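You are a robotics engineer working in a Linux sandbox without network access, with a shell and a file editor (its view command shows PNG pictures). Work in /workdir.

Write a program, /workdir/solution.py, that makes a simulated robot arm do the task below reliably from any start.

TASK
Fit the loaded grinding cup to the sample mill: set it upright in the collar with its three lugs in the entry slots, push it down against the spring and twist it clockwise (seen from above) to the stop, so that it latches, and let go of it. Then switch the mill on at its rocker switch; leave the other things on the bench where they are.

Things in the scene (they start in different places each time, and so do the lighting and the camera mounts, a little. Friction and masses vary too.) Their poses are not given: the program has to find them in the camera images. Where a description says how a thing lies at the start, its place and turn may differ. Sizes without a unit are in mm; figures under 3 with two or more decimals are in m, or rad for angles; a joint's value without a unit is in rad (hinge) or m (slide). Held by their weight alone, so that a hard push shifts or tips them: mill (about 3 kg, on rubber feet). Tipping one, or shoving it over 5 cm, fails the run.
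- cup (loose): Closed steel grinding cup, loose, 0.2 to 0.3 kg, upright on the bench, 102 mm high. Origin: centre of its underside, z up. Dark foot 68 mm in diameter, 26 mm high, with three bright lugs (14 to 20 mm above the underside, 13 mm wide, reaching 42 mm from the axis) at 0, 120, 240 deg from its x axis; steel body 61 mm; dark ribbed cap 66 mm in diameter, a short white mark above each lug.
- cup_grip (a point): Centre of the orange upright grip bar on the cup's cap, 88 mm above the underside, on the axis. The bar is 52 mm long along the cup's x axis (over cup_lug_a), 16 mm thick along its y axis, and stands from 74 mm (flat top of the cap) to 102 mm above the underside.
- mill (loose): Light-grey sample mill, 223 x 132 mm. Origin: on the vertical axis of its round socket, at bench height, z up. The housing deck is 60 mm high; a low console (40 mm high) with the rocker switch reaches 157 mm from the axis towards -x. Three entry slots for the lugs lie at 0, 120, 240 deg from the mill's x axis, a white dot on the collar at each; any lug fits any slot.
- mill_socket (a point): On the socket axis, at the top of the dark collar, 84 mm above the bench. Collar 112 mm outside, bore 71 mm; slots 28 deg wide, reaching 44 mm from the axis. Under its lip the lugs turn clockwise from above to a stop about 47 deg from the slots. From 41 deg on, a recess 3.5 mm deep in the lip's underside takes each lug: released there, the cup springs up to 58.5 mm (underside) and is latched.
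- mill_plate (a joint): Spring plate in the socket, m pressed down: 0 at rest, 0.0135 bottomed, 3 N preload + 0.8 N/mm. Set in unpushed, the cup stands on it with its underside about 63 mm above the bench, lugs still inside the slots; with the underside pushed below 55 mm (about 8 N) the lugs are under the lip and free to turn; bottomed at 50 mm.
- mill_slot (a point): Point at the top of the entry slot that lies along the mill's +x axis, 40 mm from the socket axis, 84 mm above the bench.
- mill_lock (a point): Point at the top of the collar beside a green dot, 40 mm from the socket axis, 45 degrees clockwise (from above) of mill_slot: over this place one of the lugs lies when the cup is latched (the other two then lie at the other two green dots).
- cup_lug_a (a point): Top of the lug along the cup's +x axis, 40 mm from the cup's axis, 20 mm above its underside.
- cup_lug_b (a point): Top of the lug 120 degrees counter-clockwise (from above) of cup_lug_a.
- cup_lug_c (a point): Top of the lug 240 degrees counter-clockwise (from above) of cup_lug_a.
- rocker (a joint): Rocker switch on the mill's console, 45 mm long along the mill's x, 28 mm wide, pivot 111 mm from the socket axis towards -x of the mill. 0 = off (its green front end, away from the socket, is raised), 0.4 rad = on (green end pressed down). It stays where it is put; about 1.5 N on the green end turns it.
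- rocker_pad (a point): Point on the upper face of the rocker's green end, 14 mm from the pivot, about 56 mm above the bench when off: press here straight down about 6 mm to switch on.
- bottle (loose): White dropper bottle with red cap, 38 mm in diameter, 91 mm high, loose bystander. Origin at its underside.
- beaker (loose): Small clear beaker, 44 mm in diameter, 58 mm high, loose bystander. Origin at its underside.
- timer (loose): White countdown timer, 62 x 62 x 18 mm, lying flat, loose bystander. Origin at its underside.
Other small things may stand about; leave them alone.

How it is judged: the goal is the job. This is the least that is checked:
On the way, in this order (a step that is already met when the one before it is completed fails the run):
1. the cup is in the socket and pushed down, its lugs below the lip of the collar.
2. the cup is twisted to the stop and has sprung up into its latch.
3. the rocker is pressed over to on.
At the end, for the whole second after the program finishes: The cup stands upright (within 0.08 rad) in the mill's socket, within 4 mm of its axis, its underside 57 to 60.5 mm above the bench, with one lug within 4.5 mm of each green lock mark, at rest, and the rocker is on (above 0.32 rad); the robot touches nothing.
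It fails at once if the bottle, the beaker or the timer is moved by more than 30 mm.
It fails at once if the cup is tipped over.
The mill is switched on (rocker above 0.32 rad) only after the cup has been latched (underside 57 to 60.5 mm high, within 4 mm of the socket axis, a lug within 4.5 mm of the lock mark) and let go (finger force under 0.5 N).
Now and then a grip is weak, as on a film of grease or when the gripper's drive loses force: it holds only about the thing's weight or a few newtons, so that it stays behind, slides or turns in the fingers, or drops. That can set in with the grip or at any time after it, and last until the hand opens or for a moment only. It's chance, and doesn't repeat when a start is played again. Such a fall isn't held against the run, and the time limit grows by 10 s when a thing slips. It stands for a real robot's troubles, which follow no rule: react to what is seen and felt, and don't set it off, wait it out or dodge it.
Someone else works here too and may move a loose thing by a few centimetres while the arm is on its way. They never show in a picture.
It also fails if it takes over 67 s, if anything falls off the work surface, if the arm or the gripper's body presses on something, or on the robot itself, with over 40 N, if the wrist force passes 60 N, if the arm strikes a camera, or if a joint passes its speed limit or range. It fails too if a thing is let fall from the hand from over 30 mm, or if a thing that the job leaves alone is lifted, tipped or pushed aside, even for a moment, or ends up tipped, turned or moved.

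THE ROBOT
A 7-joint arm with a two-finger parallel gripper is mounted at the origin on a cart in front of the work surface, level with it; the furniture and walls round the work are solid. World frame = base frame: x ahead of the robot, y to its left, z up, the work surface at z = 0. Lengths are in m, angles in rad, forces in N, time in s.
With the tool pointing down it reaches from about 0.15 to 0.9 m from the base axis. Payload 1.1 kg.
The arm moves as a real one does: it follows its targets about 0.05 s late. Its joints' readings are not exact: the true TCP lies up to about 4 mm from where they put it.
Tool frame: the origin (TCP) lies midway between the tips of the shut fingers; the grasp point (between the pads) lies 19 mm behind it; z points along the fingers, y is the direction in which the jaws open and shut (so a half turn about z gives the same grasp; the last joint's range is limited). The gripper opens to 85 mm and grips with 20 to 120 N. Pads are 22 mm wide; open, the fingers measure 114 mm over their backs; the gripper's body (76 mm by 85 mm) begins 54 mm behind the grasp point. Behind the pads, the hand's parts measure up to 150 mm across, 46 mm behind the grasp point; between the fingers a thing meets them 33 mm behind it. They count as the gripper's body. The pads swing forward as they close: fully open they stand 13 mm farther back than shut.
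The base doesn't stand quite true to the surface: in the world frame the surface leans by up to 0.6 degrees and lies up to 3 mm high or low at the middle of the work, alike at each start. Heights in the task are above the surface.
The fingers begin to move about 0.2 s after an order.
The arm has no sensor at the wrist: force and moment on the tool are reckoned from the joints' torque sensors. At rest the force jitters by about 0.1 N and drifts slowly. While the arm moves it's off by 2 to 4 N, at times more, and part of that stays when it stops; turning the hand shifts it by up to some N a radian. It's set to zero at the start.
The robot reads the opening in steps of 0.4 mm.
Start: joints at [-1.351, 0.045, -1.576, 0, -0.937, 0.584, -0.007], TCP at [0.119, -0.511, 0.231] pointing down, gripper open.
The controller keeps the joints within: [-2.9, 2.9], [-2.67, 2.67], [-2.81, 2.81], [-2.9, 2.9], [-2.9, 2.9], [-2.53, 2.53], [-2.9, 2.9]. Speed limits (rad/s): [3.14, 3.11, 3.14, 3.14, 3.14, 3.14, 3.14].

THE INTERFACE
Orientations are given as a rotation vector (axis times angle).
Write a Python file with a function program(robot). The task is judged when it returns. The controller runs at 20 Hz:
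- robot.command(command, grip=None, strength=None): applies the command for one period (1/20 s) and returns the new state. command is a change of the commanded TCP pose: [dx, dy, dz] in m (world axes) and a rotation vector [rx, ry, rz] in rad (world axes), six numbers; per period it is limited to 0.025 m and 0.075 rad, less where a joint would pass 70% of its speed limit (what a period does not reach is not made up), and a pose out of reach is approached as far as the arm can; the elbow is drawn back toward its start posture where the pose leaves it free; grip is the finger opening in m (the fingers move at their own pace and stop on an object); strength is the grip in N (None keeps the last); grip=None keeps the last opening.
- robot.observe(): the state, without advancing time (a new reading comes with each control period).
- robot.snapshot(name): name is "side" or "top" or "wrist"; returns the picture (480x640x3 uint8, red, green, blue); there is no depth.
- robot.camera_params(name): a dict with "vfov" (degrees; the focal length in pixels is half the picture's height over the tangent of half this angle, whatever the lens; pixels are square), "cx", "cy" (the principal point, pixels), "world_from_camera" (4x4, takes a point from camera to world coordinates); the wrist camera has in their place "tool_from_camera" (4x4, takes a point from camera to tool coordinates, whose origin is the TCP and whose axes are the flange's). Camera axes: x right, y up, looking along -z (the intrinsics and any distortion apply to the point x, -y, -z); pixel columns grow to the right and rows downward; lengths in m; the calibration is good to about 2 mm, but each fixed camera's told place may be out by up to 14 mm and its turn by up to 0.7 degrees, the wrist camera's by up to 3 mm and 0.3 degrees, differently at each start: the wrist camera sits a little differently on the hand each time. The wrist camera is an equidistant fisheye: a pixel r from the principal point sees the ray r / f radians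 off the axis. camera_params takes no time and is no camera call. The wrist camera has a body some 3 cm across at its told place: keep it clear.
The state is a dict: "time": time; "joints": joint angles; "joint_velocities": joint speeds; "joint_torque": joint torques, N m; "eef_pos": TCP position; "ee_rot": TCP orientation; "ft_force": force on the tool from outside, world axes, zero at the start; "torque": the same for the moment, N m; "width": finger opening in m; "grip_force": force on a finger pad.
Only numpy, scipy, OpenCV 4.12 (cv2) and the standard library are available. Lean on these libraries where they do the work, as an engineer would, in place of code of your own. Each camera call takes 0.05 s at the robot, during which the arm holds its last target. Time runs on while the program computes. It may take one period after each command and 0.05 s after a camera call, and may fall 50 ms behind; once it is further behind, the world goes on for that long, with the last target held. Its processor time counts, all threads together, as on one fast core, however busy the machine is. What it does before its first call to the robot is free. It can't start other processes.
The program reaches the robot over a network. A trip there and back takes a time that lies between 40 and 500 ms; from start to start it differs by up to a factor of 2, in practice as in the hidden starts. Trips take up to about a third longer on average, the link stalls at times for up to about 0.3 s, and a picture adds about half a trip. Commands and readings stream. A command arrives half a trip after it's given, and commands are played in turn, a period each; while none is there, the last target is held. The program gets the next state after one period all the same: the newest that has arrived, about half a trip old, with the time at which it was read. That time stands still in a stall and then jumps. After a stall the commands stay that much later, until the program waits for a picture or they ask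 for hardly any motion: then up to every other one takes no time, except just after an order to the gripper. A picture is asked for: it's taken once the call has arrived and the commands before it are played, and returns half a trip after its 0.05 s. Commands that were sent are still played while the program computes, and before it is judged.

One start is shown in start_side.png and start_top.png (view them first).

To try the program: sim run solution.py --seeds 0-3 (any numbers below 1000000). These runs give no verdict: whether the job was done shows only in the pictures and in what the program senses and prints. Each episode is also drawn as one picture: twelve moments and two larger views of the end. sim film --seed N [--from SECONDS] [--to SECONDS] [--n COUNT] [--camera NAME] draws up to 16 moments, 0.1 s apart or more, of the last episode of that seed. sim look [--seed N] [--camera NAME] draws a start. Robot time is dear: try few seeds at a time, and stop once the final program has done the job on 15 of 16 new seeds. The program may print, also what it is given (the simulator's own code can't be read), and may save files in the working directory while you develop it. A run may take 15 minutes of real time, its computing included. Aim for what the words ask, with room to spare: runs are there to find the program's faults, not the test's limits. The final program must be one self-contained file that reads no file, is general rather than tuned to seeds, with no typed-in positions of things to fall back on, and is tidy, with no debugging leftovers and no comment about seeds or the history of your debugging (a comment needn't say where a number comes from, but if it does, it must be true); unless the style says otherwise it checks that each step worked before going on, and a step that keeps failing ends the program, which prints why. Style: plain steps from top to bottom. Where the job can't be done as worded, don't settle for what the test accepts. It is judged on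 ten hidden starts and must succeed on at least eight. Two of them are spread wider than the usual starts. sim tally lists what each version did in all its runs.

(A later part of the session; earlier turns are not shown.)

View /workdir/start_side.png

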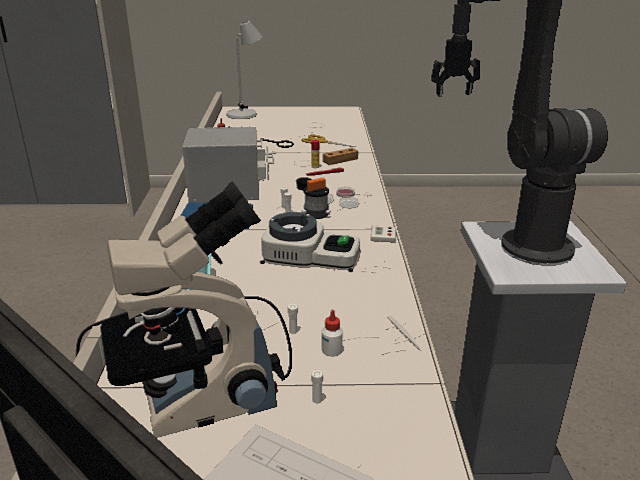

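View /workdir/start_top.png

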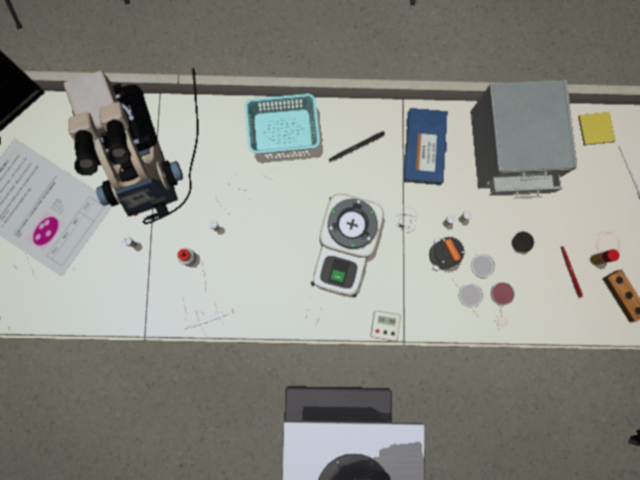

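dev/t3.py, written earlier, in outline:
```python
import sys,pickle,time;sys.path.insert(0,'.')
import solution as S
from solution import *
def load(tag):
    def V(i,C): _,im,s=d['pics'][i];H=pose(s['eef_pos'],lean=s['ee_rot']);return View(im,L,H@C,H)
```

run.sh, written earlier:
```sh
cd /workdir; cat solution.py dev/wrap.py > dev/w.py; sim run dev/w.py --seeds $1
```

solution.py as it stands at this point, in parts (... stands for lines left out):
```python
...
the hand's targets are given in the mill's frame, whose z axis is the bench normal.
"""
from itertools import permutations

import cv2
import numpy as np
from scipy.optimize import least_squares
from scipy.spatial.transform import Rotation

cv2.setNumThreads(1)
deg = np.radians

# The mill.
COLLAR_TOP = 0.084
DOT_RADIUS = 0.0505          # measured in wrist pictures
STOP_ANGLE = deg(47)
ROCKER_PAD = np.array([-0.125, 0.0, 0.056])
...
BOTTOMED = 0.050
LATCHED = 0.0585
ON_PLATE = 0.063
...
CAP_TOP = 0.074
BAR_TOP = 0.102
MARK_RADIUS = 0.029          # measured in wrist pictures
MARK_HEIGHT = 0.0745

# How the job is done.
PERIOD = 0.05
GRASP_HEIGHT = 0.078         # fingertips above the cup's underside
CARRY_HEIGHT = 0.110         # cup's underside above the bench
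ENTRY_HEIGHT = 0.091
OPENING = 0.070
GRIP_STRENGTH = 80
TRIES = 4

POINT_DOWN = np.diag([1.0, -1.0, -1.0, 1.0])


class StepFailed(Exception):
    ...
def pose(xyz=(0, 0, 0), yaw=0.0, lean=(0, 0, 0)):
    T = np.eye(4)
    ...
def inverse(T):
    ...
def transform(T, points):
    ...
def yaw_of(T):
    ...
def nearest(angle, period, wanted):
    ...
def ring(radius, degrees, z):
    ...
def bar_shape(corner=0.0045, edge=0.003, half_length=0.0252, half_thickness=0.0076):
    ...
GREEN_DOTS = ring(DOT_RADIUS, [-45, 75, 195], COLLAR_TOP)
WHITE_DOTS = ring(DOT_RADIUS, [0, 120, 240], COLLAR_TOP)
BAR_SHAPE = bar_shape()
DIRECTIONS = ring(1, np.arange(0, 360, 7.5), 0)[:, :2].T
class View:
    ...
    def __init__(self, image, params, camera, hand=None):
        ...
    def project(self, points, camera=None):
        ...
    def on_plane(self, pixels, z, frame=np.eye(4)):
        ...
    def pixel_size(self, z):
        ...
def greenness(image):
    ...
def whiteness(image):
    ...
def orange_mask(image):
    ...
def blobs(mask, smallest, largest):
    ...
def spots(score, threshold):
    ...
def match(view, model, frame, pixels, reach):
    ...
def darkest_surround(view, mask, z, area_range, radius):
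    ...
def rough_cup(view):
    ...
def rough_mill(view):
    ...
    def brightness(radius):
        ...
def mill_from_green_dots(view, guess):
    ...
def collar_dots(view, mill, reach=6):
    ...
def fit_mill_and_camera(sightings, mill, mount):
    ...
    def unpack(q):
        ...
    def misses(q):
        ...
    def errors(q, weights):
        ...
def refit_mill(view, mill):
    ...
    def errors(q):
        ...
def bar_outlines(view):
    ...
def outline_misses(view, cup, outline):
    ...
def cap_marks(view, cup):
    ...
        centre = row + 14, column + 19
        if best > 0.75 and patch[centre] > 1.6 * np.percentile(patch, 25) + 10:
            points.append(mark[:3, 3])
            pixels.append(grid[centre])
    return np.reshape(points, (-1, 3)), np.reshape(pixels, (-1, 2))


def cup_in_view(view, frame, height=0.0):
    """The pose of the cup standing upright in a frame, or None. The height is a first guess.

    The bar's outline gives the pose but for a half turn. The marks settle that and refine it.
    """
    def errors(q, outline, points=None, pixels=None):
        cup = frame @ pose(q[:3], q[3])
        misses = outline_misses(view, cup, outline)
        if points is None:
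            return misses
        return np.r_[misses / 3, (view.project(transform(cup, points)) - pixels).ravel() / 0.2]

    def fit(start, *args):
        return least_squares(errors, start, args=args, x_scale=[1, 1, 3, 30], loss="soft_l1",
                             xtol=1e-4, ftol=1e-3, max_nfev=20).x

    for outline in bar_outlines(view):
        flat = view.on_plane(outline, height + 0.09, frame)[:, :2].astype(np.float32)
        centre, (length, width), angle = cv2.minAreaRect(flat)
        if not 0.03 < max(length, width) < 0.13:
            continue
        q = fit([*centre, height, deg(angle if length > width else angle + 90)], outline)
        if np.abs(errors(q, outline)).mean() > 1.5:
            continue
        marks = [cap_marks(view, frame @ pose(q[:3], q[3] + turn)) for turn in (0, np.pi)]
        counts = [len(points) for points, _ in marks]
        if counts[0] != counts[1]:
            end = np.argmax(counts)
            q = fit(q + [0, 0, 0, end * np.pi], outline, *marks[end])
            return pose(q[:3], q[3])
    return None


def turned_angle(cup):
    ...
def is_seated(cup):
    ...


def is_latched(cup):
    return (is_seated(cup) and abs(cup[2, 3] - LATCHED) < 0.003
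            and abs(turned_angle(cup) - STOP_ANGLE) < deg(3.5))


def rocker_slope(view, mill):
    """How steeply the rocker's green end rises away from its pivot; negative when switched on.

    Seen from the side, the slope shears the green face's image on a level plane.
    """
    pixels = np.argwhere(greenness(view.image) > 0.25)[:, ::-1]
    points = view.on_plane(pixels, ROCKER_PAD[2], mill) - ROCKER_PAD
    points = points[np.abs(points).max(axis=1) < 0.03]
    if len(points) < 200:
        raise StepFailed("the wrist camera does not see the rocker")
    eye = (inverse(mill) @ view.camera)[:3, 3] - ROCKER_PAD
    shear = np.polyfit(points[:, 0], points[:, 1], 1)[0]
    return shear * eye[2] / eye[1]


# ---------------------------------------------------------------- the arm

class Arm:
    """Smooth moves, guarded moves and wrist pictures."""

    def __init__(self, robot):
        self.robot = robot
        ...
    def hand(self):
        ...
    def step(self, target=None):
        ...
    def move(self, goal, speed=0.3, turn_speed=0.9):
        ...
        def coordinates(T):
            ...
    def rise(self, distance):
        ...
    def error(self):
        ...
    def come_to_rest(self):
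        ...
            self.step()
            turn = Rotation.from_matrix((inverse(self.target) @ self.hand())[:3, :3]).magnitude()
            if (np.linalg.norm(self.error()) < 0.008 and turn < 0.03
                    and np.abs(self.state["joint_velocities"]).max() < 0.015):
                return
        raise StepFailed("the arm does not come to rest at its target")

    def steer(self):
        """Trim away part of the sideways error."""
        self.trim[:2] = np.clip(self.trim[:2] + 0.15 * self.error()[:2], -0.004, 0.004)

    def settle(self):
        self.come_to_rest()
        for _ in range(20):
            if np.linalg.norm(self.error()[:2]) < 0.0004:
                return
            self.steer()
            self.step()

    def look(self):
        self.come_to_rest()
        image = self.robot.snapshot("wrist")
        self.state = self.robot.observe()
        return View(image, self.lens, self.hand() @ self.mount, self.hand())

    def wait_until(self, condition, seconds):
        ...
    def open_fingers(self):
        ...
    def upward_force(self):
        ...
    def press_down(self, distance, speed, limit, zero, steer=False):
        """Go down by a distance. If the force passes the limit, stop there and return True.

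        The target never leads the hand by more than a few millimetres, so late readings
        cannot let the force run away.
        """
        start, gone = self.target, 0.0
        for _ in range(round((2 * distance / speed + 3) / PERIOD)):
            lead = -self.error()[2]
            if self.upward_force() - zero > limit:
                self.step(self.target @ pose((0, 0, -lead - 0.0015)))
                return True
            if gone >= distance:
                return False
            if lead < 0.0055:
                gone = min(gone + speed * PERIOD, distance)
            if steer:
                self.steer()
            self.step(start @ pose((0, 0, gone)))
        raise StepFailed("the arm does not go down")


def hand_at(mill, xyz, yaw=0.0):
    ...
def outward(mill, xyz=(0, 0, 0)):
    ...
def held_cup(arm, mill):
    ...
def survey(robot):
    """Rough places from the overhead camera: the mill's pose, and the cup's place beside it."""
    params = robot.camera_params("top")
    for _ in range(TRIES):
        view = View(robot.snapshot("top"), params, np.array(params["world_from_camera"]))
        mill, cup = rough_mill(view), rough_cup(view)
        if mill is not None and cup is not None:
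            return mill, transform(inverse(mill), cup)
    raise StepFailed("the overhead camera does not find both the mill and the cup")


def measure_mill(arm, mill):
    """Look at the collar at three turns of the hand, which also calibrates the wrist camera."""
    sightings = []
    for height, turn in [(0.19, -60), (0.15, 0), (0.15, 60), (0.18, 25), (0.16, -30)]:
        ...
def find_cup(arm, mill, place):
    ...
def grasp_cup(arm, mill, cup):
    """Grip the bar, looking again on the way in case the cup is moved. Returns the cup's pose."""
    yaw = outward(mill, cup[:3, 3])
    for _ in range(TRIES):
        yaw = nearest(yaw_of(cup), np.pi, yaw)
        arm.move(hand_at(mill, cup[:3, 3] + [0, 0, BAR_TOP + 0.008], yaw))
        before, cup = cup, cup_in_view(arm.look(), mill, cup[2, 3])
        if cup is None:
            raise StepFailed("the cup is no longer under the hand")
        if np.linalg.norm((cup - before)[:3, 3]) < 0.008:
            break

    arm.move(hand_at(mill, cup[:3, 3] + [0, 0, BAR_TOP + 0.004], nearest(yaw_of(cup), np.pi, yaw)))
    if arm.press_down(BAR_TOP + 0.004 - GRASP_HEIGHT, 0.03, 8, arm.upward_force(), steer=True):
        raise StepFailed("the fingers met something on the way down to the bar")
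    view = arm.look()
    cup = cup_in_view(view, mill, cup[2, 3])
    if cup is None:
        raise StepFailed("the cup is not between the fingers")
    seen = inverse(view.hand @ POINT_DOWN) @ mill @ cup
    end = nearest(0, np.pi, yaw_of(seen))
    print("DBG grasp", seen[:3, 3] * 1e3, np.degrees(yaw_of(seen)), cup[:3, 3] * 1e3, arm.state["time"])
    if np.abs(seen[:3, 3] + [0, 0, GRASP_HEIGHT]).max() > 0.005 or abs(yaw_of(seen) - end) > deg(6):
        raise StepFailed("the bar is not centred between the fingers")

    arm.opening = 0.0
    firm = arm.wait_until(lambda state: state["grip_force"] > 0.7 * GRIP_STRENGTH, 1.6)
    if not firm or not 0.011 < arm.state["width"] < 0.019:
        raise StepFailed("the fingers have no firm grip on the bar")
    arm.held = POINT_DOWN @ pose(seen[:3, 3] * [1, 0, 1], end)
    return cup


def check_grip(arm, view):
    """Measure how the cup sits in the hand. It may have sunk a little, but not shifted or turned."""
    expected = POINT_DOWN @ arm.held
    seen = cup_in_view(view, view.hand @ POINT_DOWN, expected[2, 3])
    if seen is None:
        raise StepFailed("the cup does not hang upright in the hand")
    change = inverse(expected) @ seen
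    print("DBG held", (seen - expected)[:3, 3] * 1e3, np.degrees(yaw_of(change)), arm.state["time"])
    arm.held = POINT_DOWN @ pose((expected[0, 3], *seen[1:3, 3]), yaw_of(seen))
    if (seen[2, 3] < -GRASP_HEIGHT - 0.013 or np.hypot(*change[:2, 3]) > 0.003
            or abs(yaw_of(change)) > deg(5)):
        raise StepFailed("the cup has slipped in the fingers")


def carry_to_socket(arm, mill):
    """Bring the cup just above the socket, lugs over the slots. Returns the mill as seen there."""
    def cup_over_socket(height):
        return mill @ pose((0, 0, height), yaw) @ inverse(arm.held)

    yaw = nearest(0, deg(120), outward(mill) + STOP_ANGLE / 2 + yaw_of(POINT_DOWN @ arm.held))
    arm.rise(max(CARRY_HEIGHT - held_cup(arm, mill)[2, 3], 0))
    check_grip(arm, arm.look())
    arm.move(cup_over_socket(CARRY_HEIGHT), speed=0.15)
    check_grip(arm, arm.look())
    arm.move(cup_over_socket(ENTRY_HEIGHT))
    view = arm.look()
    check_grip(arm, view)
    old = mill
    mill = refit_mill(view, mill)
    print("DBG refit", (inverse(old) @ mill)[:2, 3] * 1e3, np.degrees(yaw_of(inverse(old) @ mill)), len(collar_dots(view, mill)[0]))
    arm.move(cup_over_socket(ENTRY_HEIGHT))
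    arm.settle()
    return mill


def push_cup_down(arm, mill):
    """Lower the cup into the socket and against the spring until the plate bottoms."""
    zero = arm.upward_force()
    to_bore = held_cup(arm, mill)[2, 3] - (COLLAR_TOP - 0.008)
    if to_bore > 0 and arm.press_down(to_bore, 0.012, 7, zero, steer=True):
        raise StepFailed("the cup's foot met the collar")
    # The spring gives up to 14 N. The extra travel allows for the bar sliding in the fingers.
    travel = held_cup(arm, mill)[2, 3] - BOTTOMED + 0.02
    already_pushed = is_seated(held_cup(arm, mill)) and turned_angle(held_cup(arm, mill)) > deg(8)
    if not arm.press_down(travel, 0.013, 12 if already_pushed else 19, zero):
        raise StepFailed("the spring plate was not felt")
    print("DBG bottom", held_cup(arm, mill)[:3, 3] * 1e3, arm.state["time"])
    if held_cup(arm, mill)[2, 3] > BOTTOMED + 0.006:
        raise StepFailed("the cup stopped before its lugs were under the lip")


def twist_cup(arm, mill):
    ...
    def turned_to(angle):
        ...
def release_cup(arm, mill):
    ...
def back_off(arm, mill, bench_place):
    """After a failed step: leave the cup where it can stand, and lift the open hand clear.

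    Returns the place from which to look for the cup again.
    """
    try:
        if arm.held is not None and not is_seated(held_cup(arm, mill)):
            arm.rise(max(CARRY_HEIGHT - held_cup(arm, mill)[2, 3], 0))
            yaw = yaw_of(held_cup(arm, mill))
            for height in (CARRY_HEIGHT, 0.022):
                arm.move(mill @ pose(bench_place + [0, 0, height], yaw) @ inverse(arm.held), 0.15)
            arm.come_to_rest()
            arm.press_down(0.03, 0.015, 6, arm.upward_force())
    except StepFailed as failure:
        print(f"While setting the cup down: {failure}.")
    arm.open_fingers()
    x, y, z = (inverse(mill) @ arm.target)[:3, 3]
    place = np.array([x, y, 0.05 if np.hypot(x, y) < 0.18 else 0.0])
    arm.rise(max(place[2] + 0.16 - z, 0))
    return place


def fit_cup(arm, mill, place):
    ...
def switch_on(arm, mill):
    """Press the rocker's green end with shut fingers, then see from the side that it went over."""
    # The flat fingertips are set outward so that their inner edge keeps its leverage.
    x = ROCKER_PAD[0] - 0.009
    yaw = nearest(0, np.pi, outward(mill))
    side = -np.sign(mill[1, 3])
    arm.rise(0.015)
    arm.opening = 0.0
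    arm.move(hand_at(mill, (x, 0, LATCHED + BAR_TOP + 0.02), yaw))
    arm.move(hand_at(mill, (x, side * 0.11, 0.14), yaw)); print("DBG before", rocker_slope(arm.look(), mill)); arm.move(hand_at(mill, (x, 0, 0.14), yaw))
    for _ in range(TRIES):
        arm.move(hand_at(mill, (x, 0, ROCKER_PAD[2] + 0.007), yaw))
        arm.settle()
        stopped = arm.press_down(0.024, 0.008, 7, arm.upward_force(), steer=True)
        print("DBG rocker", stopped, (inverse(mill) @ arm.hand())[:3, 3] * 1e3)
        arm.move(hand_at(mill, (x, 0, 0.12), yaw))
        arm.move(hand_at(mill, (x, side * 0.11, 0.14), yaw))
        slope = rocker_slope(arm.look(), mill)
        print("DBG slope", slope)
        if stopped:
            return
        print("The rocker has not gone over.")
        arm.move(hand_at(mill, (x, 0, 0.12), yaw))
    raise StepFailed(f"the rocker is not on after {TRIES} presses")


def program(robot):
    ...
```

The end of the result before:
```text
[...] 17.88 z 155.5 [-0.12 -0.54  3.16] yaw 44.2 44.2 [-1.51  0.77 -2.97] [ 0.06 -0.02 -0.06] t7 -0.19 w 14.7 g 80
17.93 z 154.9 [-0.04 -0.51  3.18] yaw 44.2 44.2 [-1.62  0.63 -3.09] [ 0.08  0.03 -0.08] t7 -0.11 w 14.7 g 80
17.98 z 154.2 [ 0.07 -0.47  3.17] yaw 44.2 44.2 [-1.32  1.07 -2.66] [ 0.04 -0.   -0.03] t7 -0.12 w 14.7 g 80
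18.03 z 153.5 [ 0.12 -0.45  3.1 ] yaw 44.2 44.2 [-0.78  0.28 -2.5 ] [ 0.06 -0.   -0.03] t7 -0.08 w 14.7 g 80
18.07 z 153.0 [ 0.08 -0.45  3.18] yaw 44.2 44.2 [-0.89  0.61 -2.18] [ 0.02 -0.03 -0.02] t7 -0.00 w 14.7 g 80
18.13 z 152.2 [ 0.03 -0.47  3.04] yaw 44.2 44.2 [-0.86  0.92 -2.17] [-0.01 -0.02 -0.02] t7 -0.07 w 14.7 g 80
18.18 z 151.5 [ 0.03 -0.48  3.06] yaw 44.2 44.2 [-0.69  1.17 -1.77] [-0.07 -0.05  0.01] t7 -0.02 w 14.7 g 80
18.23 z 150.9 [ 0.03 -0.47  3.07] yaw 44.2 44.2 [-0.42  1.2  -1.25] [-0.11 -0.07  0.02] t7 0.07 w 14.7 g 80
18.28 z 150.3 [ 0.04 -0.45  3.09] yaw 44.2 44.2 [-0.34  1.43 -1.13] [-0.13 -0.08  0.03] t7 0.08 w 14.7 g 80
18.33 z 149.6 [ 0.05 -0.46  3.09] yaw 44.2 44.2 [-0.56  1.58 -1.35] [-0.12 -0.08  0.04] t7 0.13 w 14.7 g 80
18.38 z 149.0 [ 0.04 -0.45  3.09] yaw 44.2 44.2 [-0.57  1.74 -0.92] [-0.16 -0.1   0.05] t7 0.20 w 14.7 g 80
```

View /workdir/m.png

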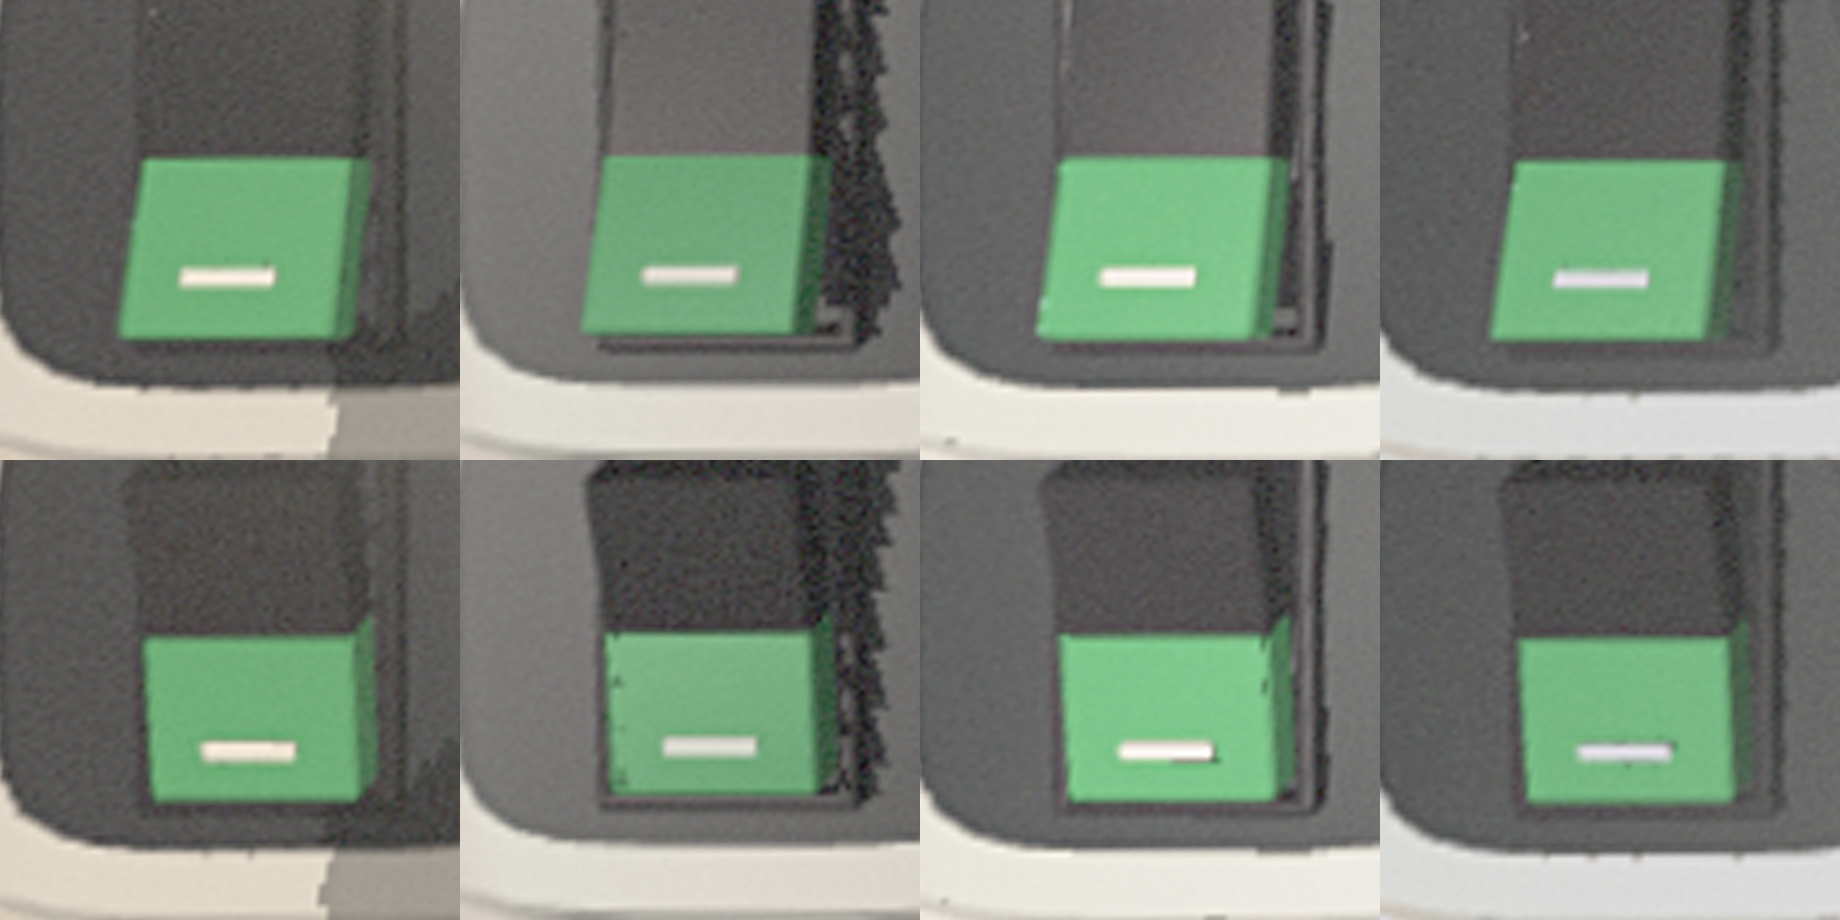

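```bash
cd /workdir; cat > dev/t5.py <<'E'
from t3 import *
for tag in sys.argv[1:]:
    m,Vs=load(tag);d=pickle.load(open(f'dev/log_{tag}.pkl','rb'))
    out=[]
    for c,g,s in d['log']:
        H=inverse(m)@pose(s['eef_pos'],lean=s['ee_rot']);p=transform(H,[0,0,.0785])*1e3
        if g==0 and np.hypot(*p[:2])<6 and 45<p[2]<108 and s['width']>.01 and s['width']<.02 and (not out or p[2]<out[-1][2]-1.8): out.append(np.r_[p,s['ft_force'][2]])
    for r in np.array(out).T: print(' '.join('%5.1f'%x for x in r))
E
python3 dev/t5.py 26097 55515 99318 65028
```

```text
26097 0.05s [508.1  205.5   -0.95] [-10.62   4.1  999.94] cam [0.78 1.98 0.54] [-1.68 -1.89 -1.49]
 -1.0  -0.3   0.5   0.1  -0.8  -1.5   1.8  -0.1  -1.1  -0.3  -0.1  -0.0   0.1   0.3   0.2   0.2   0.3   0.3   0.3   0.5   0.6   0.6   0.6   0.7   0.7   1.1
 -0.1  -0.1   0.0   0.0   0.0  -0.0   0.2   0.4   0.5   0.6   0.6   0.7   0.7   0.1  -0.2  -0.4  -0.4  -0.4  -0.4  -0.4  -0.3  -0.3  -0.3  -0.3  -0.3  -0.3
107.3 105.1 101.3  96.8  93.1  90.9  88.5  86.1  84.3  82.5  80.4  78.4  76.0  73.8  71.7  69.8  67.8  65.8  64.0  61.8  59.3  57.4  55.5  53.2  51.0  49.2
 -2.3  -1.8  -2.5  -3.5  -4.2  -3.3  -1.4  -2.7  -1.9  -2.1  -1.4  -1.5  -1.3  -0.8  -1.3  -1.3  -2.0  -1.4  -1.7   1.9   4.0   5.3   6.4   7.9   9.7  23.9
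55515 0.05s [602.66 198.03  -0.66] [-10.99   2.47 999.94] cam [-1.44  2.7   0.8 ] [-0.97  0.12  0.21]
  0.8   1.1   0.2  -0.9  -1.4   1.9   0.9  -0.2  -0.5   0.1   0.5   0.7   0.7   0.7   0.7   0.7   0.7   0.7   0.8   0.8   0.8   0.9   0.9   1.0
  1.1   1.3   0.6  -0.3  -0.8   0.1  -0.6  -1.6  -1.8  -1.3  -1.0  -0.8  -0.9  -0.8  -0.8  -0.8  -0.8  -0.8  -0.7  -0.6  -0.6  -0.6  -0.6  -0.5
106.7 102.2  97.4  93.5  91.4  89.2  87.0  84.8  82.7  80.3  78.3  76.4  74.3  72.4  70.6  68.6  66.6  64.6  61.5  59.4  57.4  55.6  53.4  51.1
 -1.0  -1.9  -3.0  -3.2  -3.0  -2.6  -3.1  -3.2  -3.9  -3.5  -2.8  -2.7  -2.2  -1.1  -1.2  -1.8  -2.0  -2.0   1.4   3.5   4.7   6.3   7.9   8.8
99318 0.06s [540.84  99.86   0.23] [ -8.81   2.87 999.96] cam [-0.95  0.87  0.2 ] [-2.31 -0.82  0.1 ]
  0.4   0.2  -0.6  -1.3   3.0   1.0  -0.8  -0.0   0.3   0.1   0.2   0.4   0.2   0.2   0.3   0.2   0.2   0.2   0.5   0.5   0.5   0.6   0.6   0.7   0.7
 -0.4  -0.4  -0.4  -0.5   0.2   0.0  -0.2  -0.1  -0.0  -0.0  -0.0   0.0   0.0   0.0   0.0   0.0   0.3   0.3   0.4   0.4   0.4   0.4   0.5   0.5   0.5
104.6 101.5  96.5  93.8  91.9  89.5  87.2  85.2  83.2  80.9  79.0  77.0  75.0  73.0  71.0  69.1  67.1  65.2  63.0  61.2  59.4  57.4  55.6  53.3  51.0
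 -3.7  -4.7  -5.5  -5.7  -4.7  -3.5  -5.8  -4.3  -3.9  -4.7  -4.9  -4.5  -3.9  -4.1  -3.2  -4.1  -3.7  -4.0   0.1   2.2   3.7   4.3   5.4   7.3   8.9
65028 0.04s [599.11  66.05  -2.55] [-11.47   3.66 999.93] cam [-0.76  0.4   0.07] [-1.99 -0.07  0.12]
  1.5   1.5   0.5  -0.9  -1.8   1.5  -0.4  -1.6  -0.7  -0.8  -0.7  -0.5  -0.4  -0.3  -0.2  -0.2  -0.2  -0.2  -0.1  -0.1  -0.1  -0.0  -0.0   0.0   0.1
  1.6   1.6   1.2   0.6   0.2   1.9   1.1   0.6   1.0   1.0   1.0   1.0   0.6   0.3   0.2   0.2   0.2   0.2   0.2   0.2   0.2   0.2   0.3   0.3   0.3
106.3 101.5  97.3  93.3  91.2  89.0  86.4  84.5  82.1  79.9  78.0  75.8  73.8  71.9  69.9  68.0  65.9  64.1  62.0  60.0  58.1  56.2  54.3  52.1  49.9
 -2.2  -2.6  -2.8  -2.8  -2.8  -1.8  -2.3  -2.3  -2.0  -2.3  -2.1  -1.8  -2.8  -2.4  -2.8  -2.3  -1.8  -2.1   0.9   2.9   4.4   5.9   7.5   8.4  10.4
```

```bash
cd /workdir; python3 - <<'E'
s=open('solution.py').read()
def rep(a,b):
    global s
    assert s.count(a)==1,a
    s=s.replace(a,b)
def between(a,b,new):
    global s
    s=s[:s.index(a)]+new+s[s.index(b):]
between('def rocker_slope','# ---------------------------------------------------------------- the arm','''def rocker_is_on(view, mill):
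    """Whether the green end slopes down from the pivot, in a picture taken from the side.

    On a level plane, the image of the green face's far edge is skewed by that slope.
    """
    eye = (inverse(mill) @ view.camera)[:3, 3] - ROCKER_PAD
    away = -np.sign(eye[1])
    xs, ys = np.linspace(-0.004, 0.011, 16), np.linspace(0.008, 0.020, 121)
    x, y = np.meshgrid(xs, away * ys, indexing="ij")
    pixels = view.project(transform(mill, ROCKER_PAD + np.dstack([x, y, 0 * x])))
    green = cv2.remap(greenness(view.image), pixels.astype(np.float32), None, cv2.INTER_LINEAR)
    if np.median(green[:, 0]) < 0.25:
        return False
    edge = np.array([ys[np.argmax(row < row[:10].mean() / 2)] for row in green])
    slope = -theilslopes(edge, xs).slope * eye[2] / (abs(eye[1]) + edge.mean())
    print("DBG slope", slope)
    return slope < -0.03         # measured: about 0.28 when off and -0.12 when on


''')
rep("from scipy.spatial.transform import Rotation\n","from scipy.spatial.transform import Rotation\nfrom scipy.stats import theilslopes\n")
between('    def steer(self)','    def look(self)','')
rep('''        start, gone = self.target, 0.0
''','''        start, gone, last_reading = self.target, 0.0, None
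''')
rep('''            if steer:
                self.steer()
''','''            if steer and self.state["time"] != last_reading:
                self.trim[:2] = np.clip(self.trim[:2] + 0.08 * self.error()[:2], -0.004, 0.004)
                last_reading = self.state["time"]
''')
rep('''        cannot let the force run away.
''','''        cannot let the force run away. Steering trims away the sideways error on the way.
''')
rep('''    check_grip(arm, arm.look())
    arm.move(cup_over_socket(ENTRY_HEIGHT))
''','')
rep('''    arm.move(cup_over_socket(ENTRY_HEIGHT))
    arm.settle()
''','''    arm.move(cup_over_socket(CARRY_HEIGHT))
''')
rep("ENTRY_HEIGHT = 0.091\n","")
rep("arm.press_down(to_bore, 0.012, 7, zero, steer=True)","arm.press_down(to_bore, 0.013, 7, zero, steer=True)")
rep('''    zero = arm.upward_force()
    to_bore''','''    zero = arm.upward_force()
    # Joint friction makes the hand swerve as it sets off, so it goes down in one steady run.
    to_bore''')
rep('''    already_pushed = is_seated(held_cup(arm, mill)) and turned_angle(held_cup(arm, mill)) > deg(8)
''','')
rep("12 if already_pushed else 19","19")
rep("(CARRY_HEIGHT, 0.022)","(CARRY_HEIGHT, 0.026)")
rep("arm.press_down(0.03, 0.015, 6,","arm.press_down(0.035, 0.015, 6,")
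between('''    arm.move(hand_at(mill, (x, side * 0.11, 0.14), yaw)); print''','''    raise StepFailed(f"the rocker is not on''','''    for _ in range(TRIES):
        arm.move(hand_at(mill, (x, 0, ROCKER_PAD[2] + 0.008), yaw))
        arm.come_to_rest()
        stopped = arm.press_down(0.024, 0.005, 6, arm.upward_force())
        print("DBG rocker", stopped, (inverse(mill) @ arm.hand())[:3, 3] * 1e3)
        arm.move(hand_at(mill, (x, 0, 0.12), yaw))
        arm.move(hand_at(mill, (x, side * 0.11, 0.14), yaw))
        if rocker_is_on(arm.look(), mill):
            return
        print("The rocker has not gone over.")
        arm.move(hand_at(mill, (x, 0, 0.12), yaw))
''')
rep('''def cup_in_view(view, frame, height=0.0):
    """The pose of the cup standing upright in a frame, or None. The height is a first guess.

    The bar's outline gives the pose but for a half turn. The marks settle that and refine it.
''','''def cup_in_view(view, frame, height=0.0, yaw=None):
    """The pose of the cup standing upright in a frame, or None. The height is a first guess.

    The bar's outline gives the pose but for a half turn. The marks on the cap settle that,
    unless the yaw is roughly known, and refine the pose.
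''')
rep('''        marks = [cap_marks(view, frame @ pose(q[:3], q[3] + turn)) for turn in (0, np.pi)]
        counts = [len(points) for points, _ in marks]
        if counts[0] != counts[1]:
            end = np.argmax(counts)
            q = fit(q + [0, 0, 0, end * np.pi], outline, *marks[end])
''','''        yaws = [q[3], q[3] + np.pi] if yaw is None else [nearest(q[3], np.pi, yaw)]
        marks = [cap_marks(view, frame @ pose(q[:3], turn)) for turn in yaws]
        counts = [len(points) for points, _ in marks]
        if counts.count(max(counts)) == 1:
            end = np.argmax(counts)
            q = fit([*q[:3], yaws[end]], outline, *marks[end])
''')
rep("view.hand @ POINT_DOWN, expected[2, 3])","view.hand @ POINT_DOWN, expected[2, 3], yaw_of(expected))")
open('solution.py','w').write(s)
E
cat > dev/t6.py <<'E'
from t3 import *
for tag in sys.argv[1:]:
    m,Vs=load(tag);print([rocker_is_on(v,m) for v in Vs[-2:]])
E
python3 dev/t6.py 26097 55515 99318 65028; bash dev/run.sh 5-10 | tee dev/out.txt; python3 dev/t5.py $(grep LOG dev/out.txt | awk '{print $2}')
```

```text
26097 0.05s [508.1  205.5   -0.95] [-10.62   4.1  999.94] cam [0.78 1.98 0.54] [-1.68 -1.89 -1.49]
DBG slope 0.2981120577561276
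DBG slope -0.11336448345878358
[np.False_, np.True_]
55515 0.04s [602.66 198.03  -0.66] [-10.99   2.47 999.94] cam [-1.44  2.7   0.8 ] [-0.97  0.12  0.21]
DBG slope 0.30560025696209864
DBG slope -0.07066917805974413
[np.False_, np.True_]
99318 0.06s [540.84  99.86   0.23] [ -8.81   2.87 999.96] cam [-0.95  0.87  0.2 ] [-2.31 -0.82  0.1 ]
DBG slope 0.27089189590756213
DBG slope -0.13707169074299283
[np.False_, np.True_]
65028 0.05s [599.11  66.05  -2.55] [-11.47   3.66 999.93] cam [-0.76  0.4   0.07] [-1.99 -0.07  0.12]
DBG slope 0.2830734041091055
DBG slope -0.12363834669811292
[np.False_, np.True_]
seed 5: ran (35.0 s, 0.75 s of it while the program computed)
  peaks (forces smoothed over 0.04 s; joint_speed as a share of its limit): {'wrist_N': 19.1, 'joint_speed': 0.42}
  printed:
    DBG mill [625.3792  98.6746  -0.967 ] [-8.8227  4.807 ] -8.715149826436248 [-0.7383 -1.6387  0.065 ]
    DBG grasp [ -0.2241   0.7377 -77.4076] -179.86708110776328 [-132.1786 -214.8259   -1.2392] 11.825
    DBG held [-0.0797  0.2668 -0.54  ] -0.12278772028939967 13.6417
    DBG held [-0.3212  0.0331 -0.521 ] 0.12623932260178433 16.45
    DBG refit [-0.1057 -0.1708] 0.009332960363117542 3
    DBG bottom [ 0.505   0.6304 49.4931] 21.8333
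    DBG stop 48.28402420150779 24.9333
    DBG latch [ 0.3295  0.2447 58.4121] 47.66544103330315 26.45
    DBG rocker True [-134.4516    0.2973   51.0573]
    DBG slope -0.10482787251932023
    Done: the cup is latched and the mill is on.
    LOG 31422
seed 6: ran (35.41 s, 0.67 s of it while the program computed)
  peaks (forces smoothed over 0.04 s; joint_speed as a share of its limit): {'wrist_N': 26.35, 'joint_speed': 0.42}
  printed:
    DBG mill [559.0646  95.6963   1.3646] [-10.0459   5.2411] -4.900938419855028 [ 0.5886 -2.3008  0.051 ]
    DBG grasp [  0.3774   0.0667 -78.3342] 0.07147090292053446 [ -83.9365 -260.3505   -2.3714] 11.7833
    DBG held [0.1354 0.3238 0.0906] 0.21060230987988887 13.65
    DBG held [ 0.1944 -0.1085  0.0897] 0.04163841685719675 16.0083
    DBG refit [-0.0717  0.6786] -0.27870397490296583 4
    DBG bottom [ 0.9454 -0.2677 49.3494] 21.4583
    DBG stop 46.70595532241387 24.2583
    DBG latch [ 1.1653 -0.0452 58.9206] 47.001633982835834 25.8333
    DBG rocker True [-134.1821   -0.4768   47.998 ]
    DBG slope -0.11604962172980843
    Done: the cup is latched and the mill is on.
    LOG 73243
seed 7: ran (33.23 s, 0.88 s of it while the program computed)
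  peaks (forces smoothed over 0.04 s; joint_speed as a share of its limit): {'wrist_N': 22.86, 'joint_speed': 0.43}
  printed:
    DBG mill [537.7279 139.4354  -0.5001] [-12.2912   3.0747] -10.807512428813759 [ 1.0151 -0.3704 -0.0225]
    DBG grasp [  0.5824   0.4697 -78.3707] 0.2269280762786627 [-68.4847 215.4175  -0.0101] 10.9833
    DBG held [0.2406 0.4497 0.5162] 0.430437039064384 12.8333
    DBG held [ 0.2312 -0.0427 -0.0338] -0.25642727255691167 14.6167
    DBG refit [0.1398 0.7418] -0.8026547715556333 4
    DBG bottom [ 0.77   -0.2105 50.148 ] 19.8917
    DBG stop 47.69866750812593 22.8417
    DBG latch [ 0.4273 -0.5297 58.9356] 47.0308596629023 24.275
    DBG rocker True [-134.083    -0.2984   49.8805]
    DBG slope -0.11730444332630811
    Done: the cup is latched and the mill is on.
    LOG 19294
seed 8: ran (34.82 s, 0.62 s of it while the program computed)
  peaks (forces smoothed over 0.04 s; joint_speed as a share of its limit): {'wrist_N': 21.97, 'joint_speed': 0.42}; upsets: ['cup was moved 16 mm at 8.0 s']
  printed:
    DBG mill [645.1331 134.4843   1.1215] [-11.3451   6.9612] 11.496325603278656 [ 1.4643 -0.4688 -0.004 ]
    DBG grasp [  0.5787   0.4459 -78.7357] -179.9795885399746 [ -89.9586 -182.5257   -1.7693] 11.7917
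    DBG held [0.0724 0.4983 0.0001] 0.007519301035923983 13.525
    DBG held [ 0.123   0.0912 -0.0295] 0.011927723268679415 15.6417
    DBG refit [ 0.0385 -0.1497] -0.0031540232623375017 3
    DBG bottom [ 0.778   0.7815 49.8223] 20.9917
    DBG stop 47.92184580784734 24.1417
    DBG latch [ 0.974   0.7177 59.0333] 47.1310387721999 25.65
    DBG rocker True [-134.423     0.2249   49.3074]
    DBG slope -0.10362597722099279
    Done: the cup is latched and the mill is on.
    LOG 18398
seed 9: ran (37.65 s, 0.21 s of it while the program computed)
  peaks (forces smoothed over 0.04 s; joint_speed as a share of its limit): {'wrist_N': 26.21, 'joint_speed': 0.44}; upsets: ['cup was moved 22 mm at 8.0 s']
  printed:
    DBG mill [623.3302 180.4864   0.9846] [-7.1157  0.4614] 11.12787277019885 [ 0.5458 -2.43   -0.0561]
    DBG grasp [  1.4221   0.5373 -75.9774] -0.013160649036040003 [-127.386  -274.6547   -1.3376] 13.9917
    DBG held [-0.1125  0.2852 -0.5996] -0.09000324441232503 15.8083
    DBG held [0.0123 0.0017 0.3138] -0.02814202749406021 18.2
    DBG refit [-0.0365 -0.0428] -0.025528591651144832 3
    DBG bottom [ 0.6364  0.5523 48.8997] 23.575
    DBG stop 48.6329854636228 26.875
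    DBG latch [ 0.1075  0.2116 58.4359] 47.584687050300076 28.5167
    DBG rocker True [-134.5507    0.6279   48.6797]
    DBG slope -0.10527990655942446
    Done: the cup is latched and the mill is on.
    LOG 57870
seed 10: ran (34.38 s, 0.19 s of it while the program computed)
  peaks (forces smoothed over 0.04 s; joint_speed as a share of its limit): {'wrist_N': 19.39, 'joint_speed': 0.42}
  printed:
    DBG mill [575.6971 190.7259  -2.1614] [-9.5474  3.7442] -13.92988983006802 [2.2416 1.0426 0.0168]
    DBG grasp [  0.0679   0.7932 -77.9479] 0.19450254415962928 [-187.4179  211.2903   -0.1513] 11.6417
    DBG held [0.2017 0.0367 0.2784] 0.17510255456613186 13.6083
    DBG held [ 0.2253 -0.0075  0.1269] 0.022239157009135226 15.7667
    DBG refit [ 0.0278 -0.2088] 0.49247906731434 3
    DBG bottom [ 0.778   0.1077 49.9604] 20.9167
    DBG stop 48.90092043234357 24.1667
    DBG latch [ 0.1952 -0.3631 58.5993] 47.50481064522111 25.6917
    DBG rocker True [-134.0502   -0.3275   51.765 ]
    DBG slope -0.10077613196439439
    Done: the cup is latched and the mill is on.
    LOG 63005
seed 5 drawn, picture: /workdir/pics/film_15_5.png
seed 6 drawn, picture: /workdir/pics/film_15_6.png
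seed 7 drawn, picture: /workdir/pics/film_15_7.png
seed 8 drawn, picture: /workdir/pics/film_15_8.png
seed 9 drawn, picture: /workdir/pics/film_15_9.png
seed 10 drawn, picture: /workdir/pics/film_15_10.png
6 run
31422 0.04s [625.38  98.67  -0.97] [ -8.82   4.81 999.95] cam [-1.64 -0.69 -0.27] [-4.37  0.02 -0.35]
  1.4   0.5  -0.1  -0.2   0.0   0.1   0.2   0.3   0.3   0.3   0.4   0.4   0.4   0.4   0.4   0.6   0.2   0.2   0.2   0.2   0.1   0.2   0.2   0.4   0.5   0.5   0.5   0.6   0.6   0.7
  0.6   0.4   0.2   0.1  -0.4  -0.6  -0.6  -0.6  -0.5  -0.5  -0.5  -0.5  -0.5  -0.4  -0.6  -0.5  -0.1   0.0   0.1   0.2   0.2   0.2   0.2   0.3   0.3   0.4   0.4   0.4   0.4   0.5
107.6 105.4 103.6 101.4  99.3  97.3  95.3  93.3  91.5  89.4  87.5  85.5  83.6  81.6  79.7  77.8  75.5  73.5  71.7  69.6  67.7  65.9  63.9  61.9  60.0  58.1  56.1  53.9  51.7  49.5
 -2.2  -2.4  -3.1  -3.0  -3.4  -3.6  -3.8  -2.8  -2.8  -2.5  -2.0  -1.8  -1.2  -1.2  -1.0  -0.8  -0.4   0.2  -0.3  -0.9  -0.8  -1.0  -1.1   3.1   4.6   6.5   7.8  10.0  11.3  18.5
73243 0.06s [559.06  95.7    1.36] [-10.05   5.24 999.94] cam [-2.3   0.58  0.12] [-0.4  -2.71 -0.28]
  0.8  -0.2  -0.8  -0.9  -0.7  -0.8  -0.7  -0.6  -0.6  -0.5  -0.5  -0.5  -0.4  -0.3  -0.3  -0.3  -0.2  -0.3  -0.3  -0.3  -0.3  -0.3   0.1   0.2   0.2   0.2   0.3   0.3
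  0.9   0.7   0.6   0.6   0.7   0.6   0.7   0.7   0.8   0.8   0.8   0.8   0.4   0.1  -0.0  -0.0   0.0   0.0   0.1   0.1   0.1   0.1   0.1   0.1   0.1   0.1   0.1   0.1
107.2 105.0 102.6 100.0  98.0  95.9  93.9  91.9  90.0  88.0  86.1  84.1  82.3  80.2  78.3  76.3  74.2  72.2  70.2  68.3  66.4  64.4  61.1  59.0  56.9  54.5  52.2  49.9
 -2.5  -2.3  -2.5  -2.6  -1.9  -2.8  -2.6  -2.5  -2.9  -2.2  -1.5  -1.4  -1.6  -1.7  -1.7  -1.7  -1.2  -1.2  -1.5  -0.3  -0.1  -0.7   3.2   5.5   6.4   8.0   9.4  11.4
19294 0.06s [537.73 139.44  -0.5 ] [-12.29   3.07 999.92] cam [-0.37  0.97  0.31] [-0.95 -0.97 -0.17]
 -0.5  -0.7  -0.5  -0.5  -0.5  -0.5  -0.5  -0.5  -0.5  -0.6  -0.6  -0.4  -0.3  -0.2  -0.2  -0.3  -0.3  -0.2  -0.3  -0.3  -0.3  -0.2  -0.1  -0.0  -0.0  -0.0   0.0   0.1   0.1
  0.4   0.5   0.6   0.7   0.7   0.7   0.7   0.7   0.7   0.7   0.7   0.3   0.1   0.0   0.0   0.0   0.0   0.1   0.1   0.1   0.1  -0.1  -0.1  -0.0   0.0   0.0   0.0   0.0   0.1
107.3 105.3 102.8 100.6  98.6  96.8  94.7  92.8  90.8  88.9  86.9  85.0  83.0  81.1  79.1  77.1  75.0  72.8  70.9  68.9  67.0  65.1  63.1  61.1  59.1  57.1  55.3  53.0  50.8
 -2.7  -2.0  -1.6  -1.5  -1.6  -1.1  -1.3  -1.8  -1.8  -1.7  -2.0  -2.3  -2.8  -2.7  -2.1  -2.6  -2.1  -2.5  -1.2  -1.5  -0.8  -1.4   1.0   2.9   3.6   4.7   5.8   7.7   9.6
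18398 0.05s [645.13 134.48   1.12] [-11.35   6.96 999.91] cam [-0.47  1.4   0.41] [-0.91 -1.87  0.39]
  1.4   0.5  -0.1  -0.2  -0.1  -0.0   0.0   0.1   0.1   0.0   0.2   0.2   0.2   0.3   0.3   0.3   0.2   0.3   0.3   0.3   0.3   0.3   0.7   0.7   0.7   0.7   0.8   0.9   1.0
 -1.1  -1.4  -1.5  -1.5  -1.4  -1.4  -1.4  -1.3  -1.3  -1.3  -1.3  -0.9  -0.6  -0.5  -0.5  -0.4  -0.4  -0.4  -0.4  -0.4  -0.3  -0.3  -0.3  -0.3  -0.2  -0.2  -0.2  -0.2  -0.2
107.8 105.6 103.7 101.5  99.4  97.4  95.4  93.4  91.5  88.6  86.0  83.9  82.0  80.1  78.2  76.1  74.0  72.1  70.1  68.2  66.2  64.3  62.4  60.4  58.5  56.6  54.4  52.2  50.1
 -2.5  -2.3  -2.3  -2.4  -2.2  -2.3  -2.1  -2.4  -2.3  -3.3  -2.9  -2.9  -3.7  -2.8  -3.1  -3.2  -3.0  -3.0  -2.8  -2.1  -1.9  -1.9   1.6   2.6   4.6   6.2   7.6   8.9  17.2
57870 0.07s [623.33 180.49   0.98] [ -7.12   0.46 999.97] cam [-2.43  0.51  0.21] [-2.27 -1.69 -0.41]
  0.1  -0.7  -1.5  -1.8  -1.8  -1.7  -1.6  -1.6  -1.5  -1.5  -1.5  -1.4  -1.4  -1.4  -1.4  -1.6  -1.5  -1.5  -1.5  -1.5  -1.5  -1.5  -1.5  -1.3  -1.2  -1.2  -1.1  -1.1  -1.0  -1.0
 -0.0  -0.1  -0.2  -0.2  -0.4  -0.7  -0.7  -0.7  -0.7  -0.7  -0.7  -0.7  -0.6  -0.6  -0.6  -0.6  -0.1   0.1   0.1   0.1   0.1   0.1   0.1   0.1   0.2   0.2   0.2   0.2   0.2   0.2
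107.2 105.0 102.8 100.6  98.4  96.4  94.4  92.4  90.5  88.5  86.7  84.6  82.7  80.7  78.8  75.7  73.6  71.6  69.7  67.7  65.8  63.8  61.9  59.7  57.3  55.4  53.4  51.1  48.9  46.7
 -3.1  -2.9  -2.7  -3.0  -3.7  -4.1  -3.7  -3.2  -3.7  -4.4  -4.3  -4.1  -3.8  -3.7  -3.6  -3.4  -4.3  -3.8  -4.5  -4.3  -5.0  -4.7  -4.3  -1.5   0.6   2.4   4.7   6.0   8.1  14.0
63005 0.07s [575.7  190.73  -2.16] [ -9.55   3.74 999.95] cam [1.04 2.16 0.61] [-0.43 -0.96  0.05]
  1.1   0.4  -0.3  -0.4  -0.4  -0.3  -0.2  -0.2  -0.2  -0.1  -0.1  -0.1  -0.1  -0.1  -0.1  -0.1  -0.1   0.1   0.0   0.1   0.1   0.1   0.1   0.4   0.5   0.5   0.5   0.6   0.6
  0.4  -0.1  -0.5  -0.5  -0.5  -0.4  -0.4  -0.3  -0.3  -0.2  -0.2  -0.2  -0.2  -0.1  -0.1  -0.1  -0.1  -0.3  -0.4  -0.4  -0.4  -0.4  -0.4  -0.3  -0.3  -0.3  -0.3  -0.2  -0.2
107.5 105.4 102.9 100.5  98.6  96.7  94.6  92.5  90.7  88.8  86.8  84.8  82.9  80.9  79.0  77.0  75.1  72.9  70.8  69.0  67.0  65.0  63.0  61.1  59.1  57.0  55.2  52.9  50.7
 -3.4  -3.4  -3.0  -2.3  -1.7  -1.6  -2.0  -2.1  -2.9  -2.6  -3.5  -2.9  -3.5  -3.3  -2.3  -3.3  -3.1  -2.7  -2.2  -2.5  -2.0  -2.3  -2.8   1.6   3.0   5.4   6.9   9.3  11.2
```

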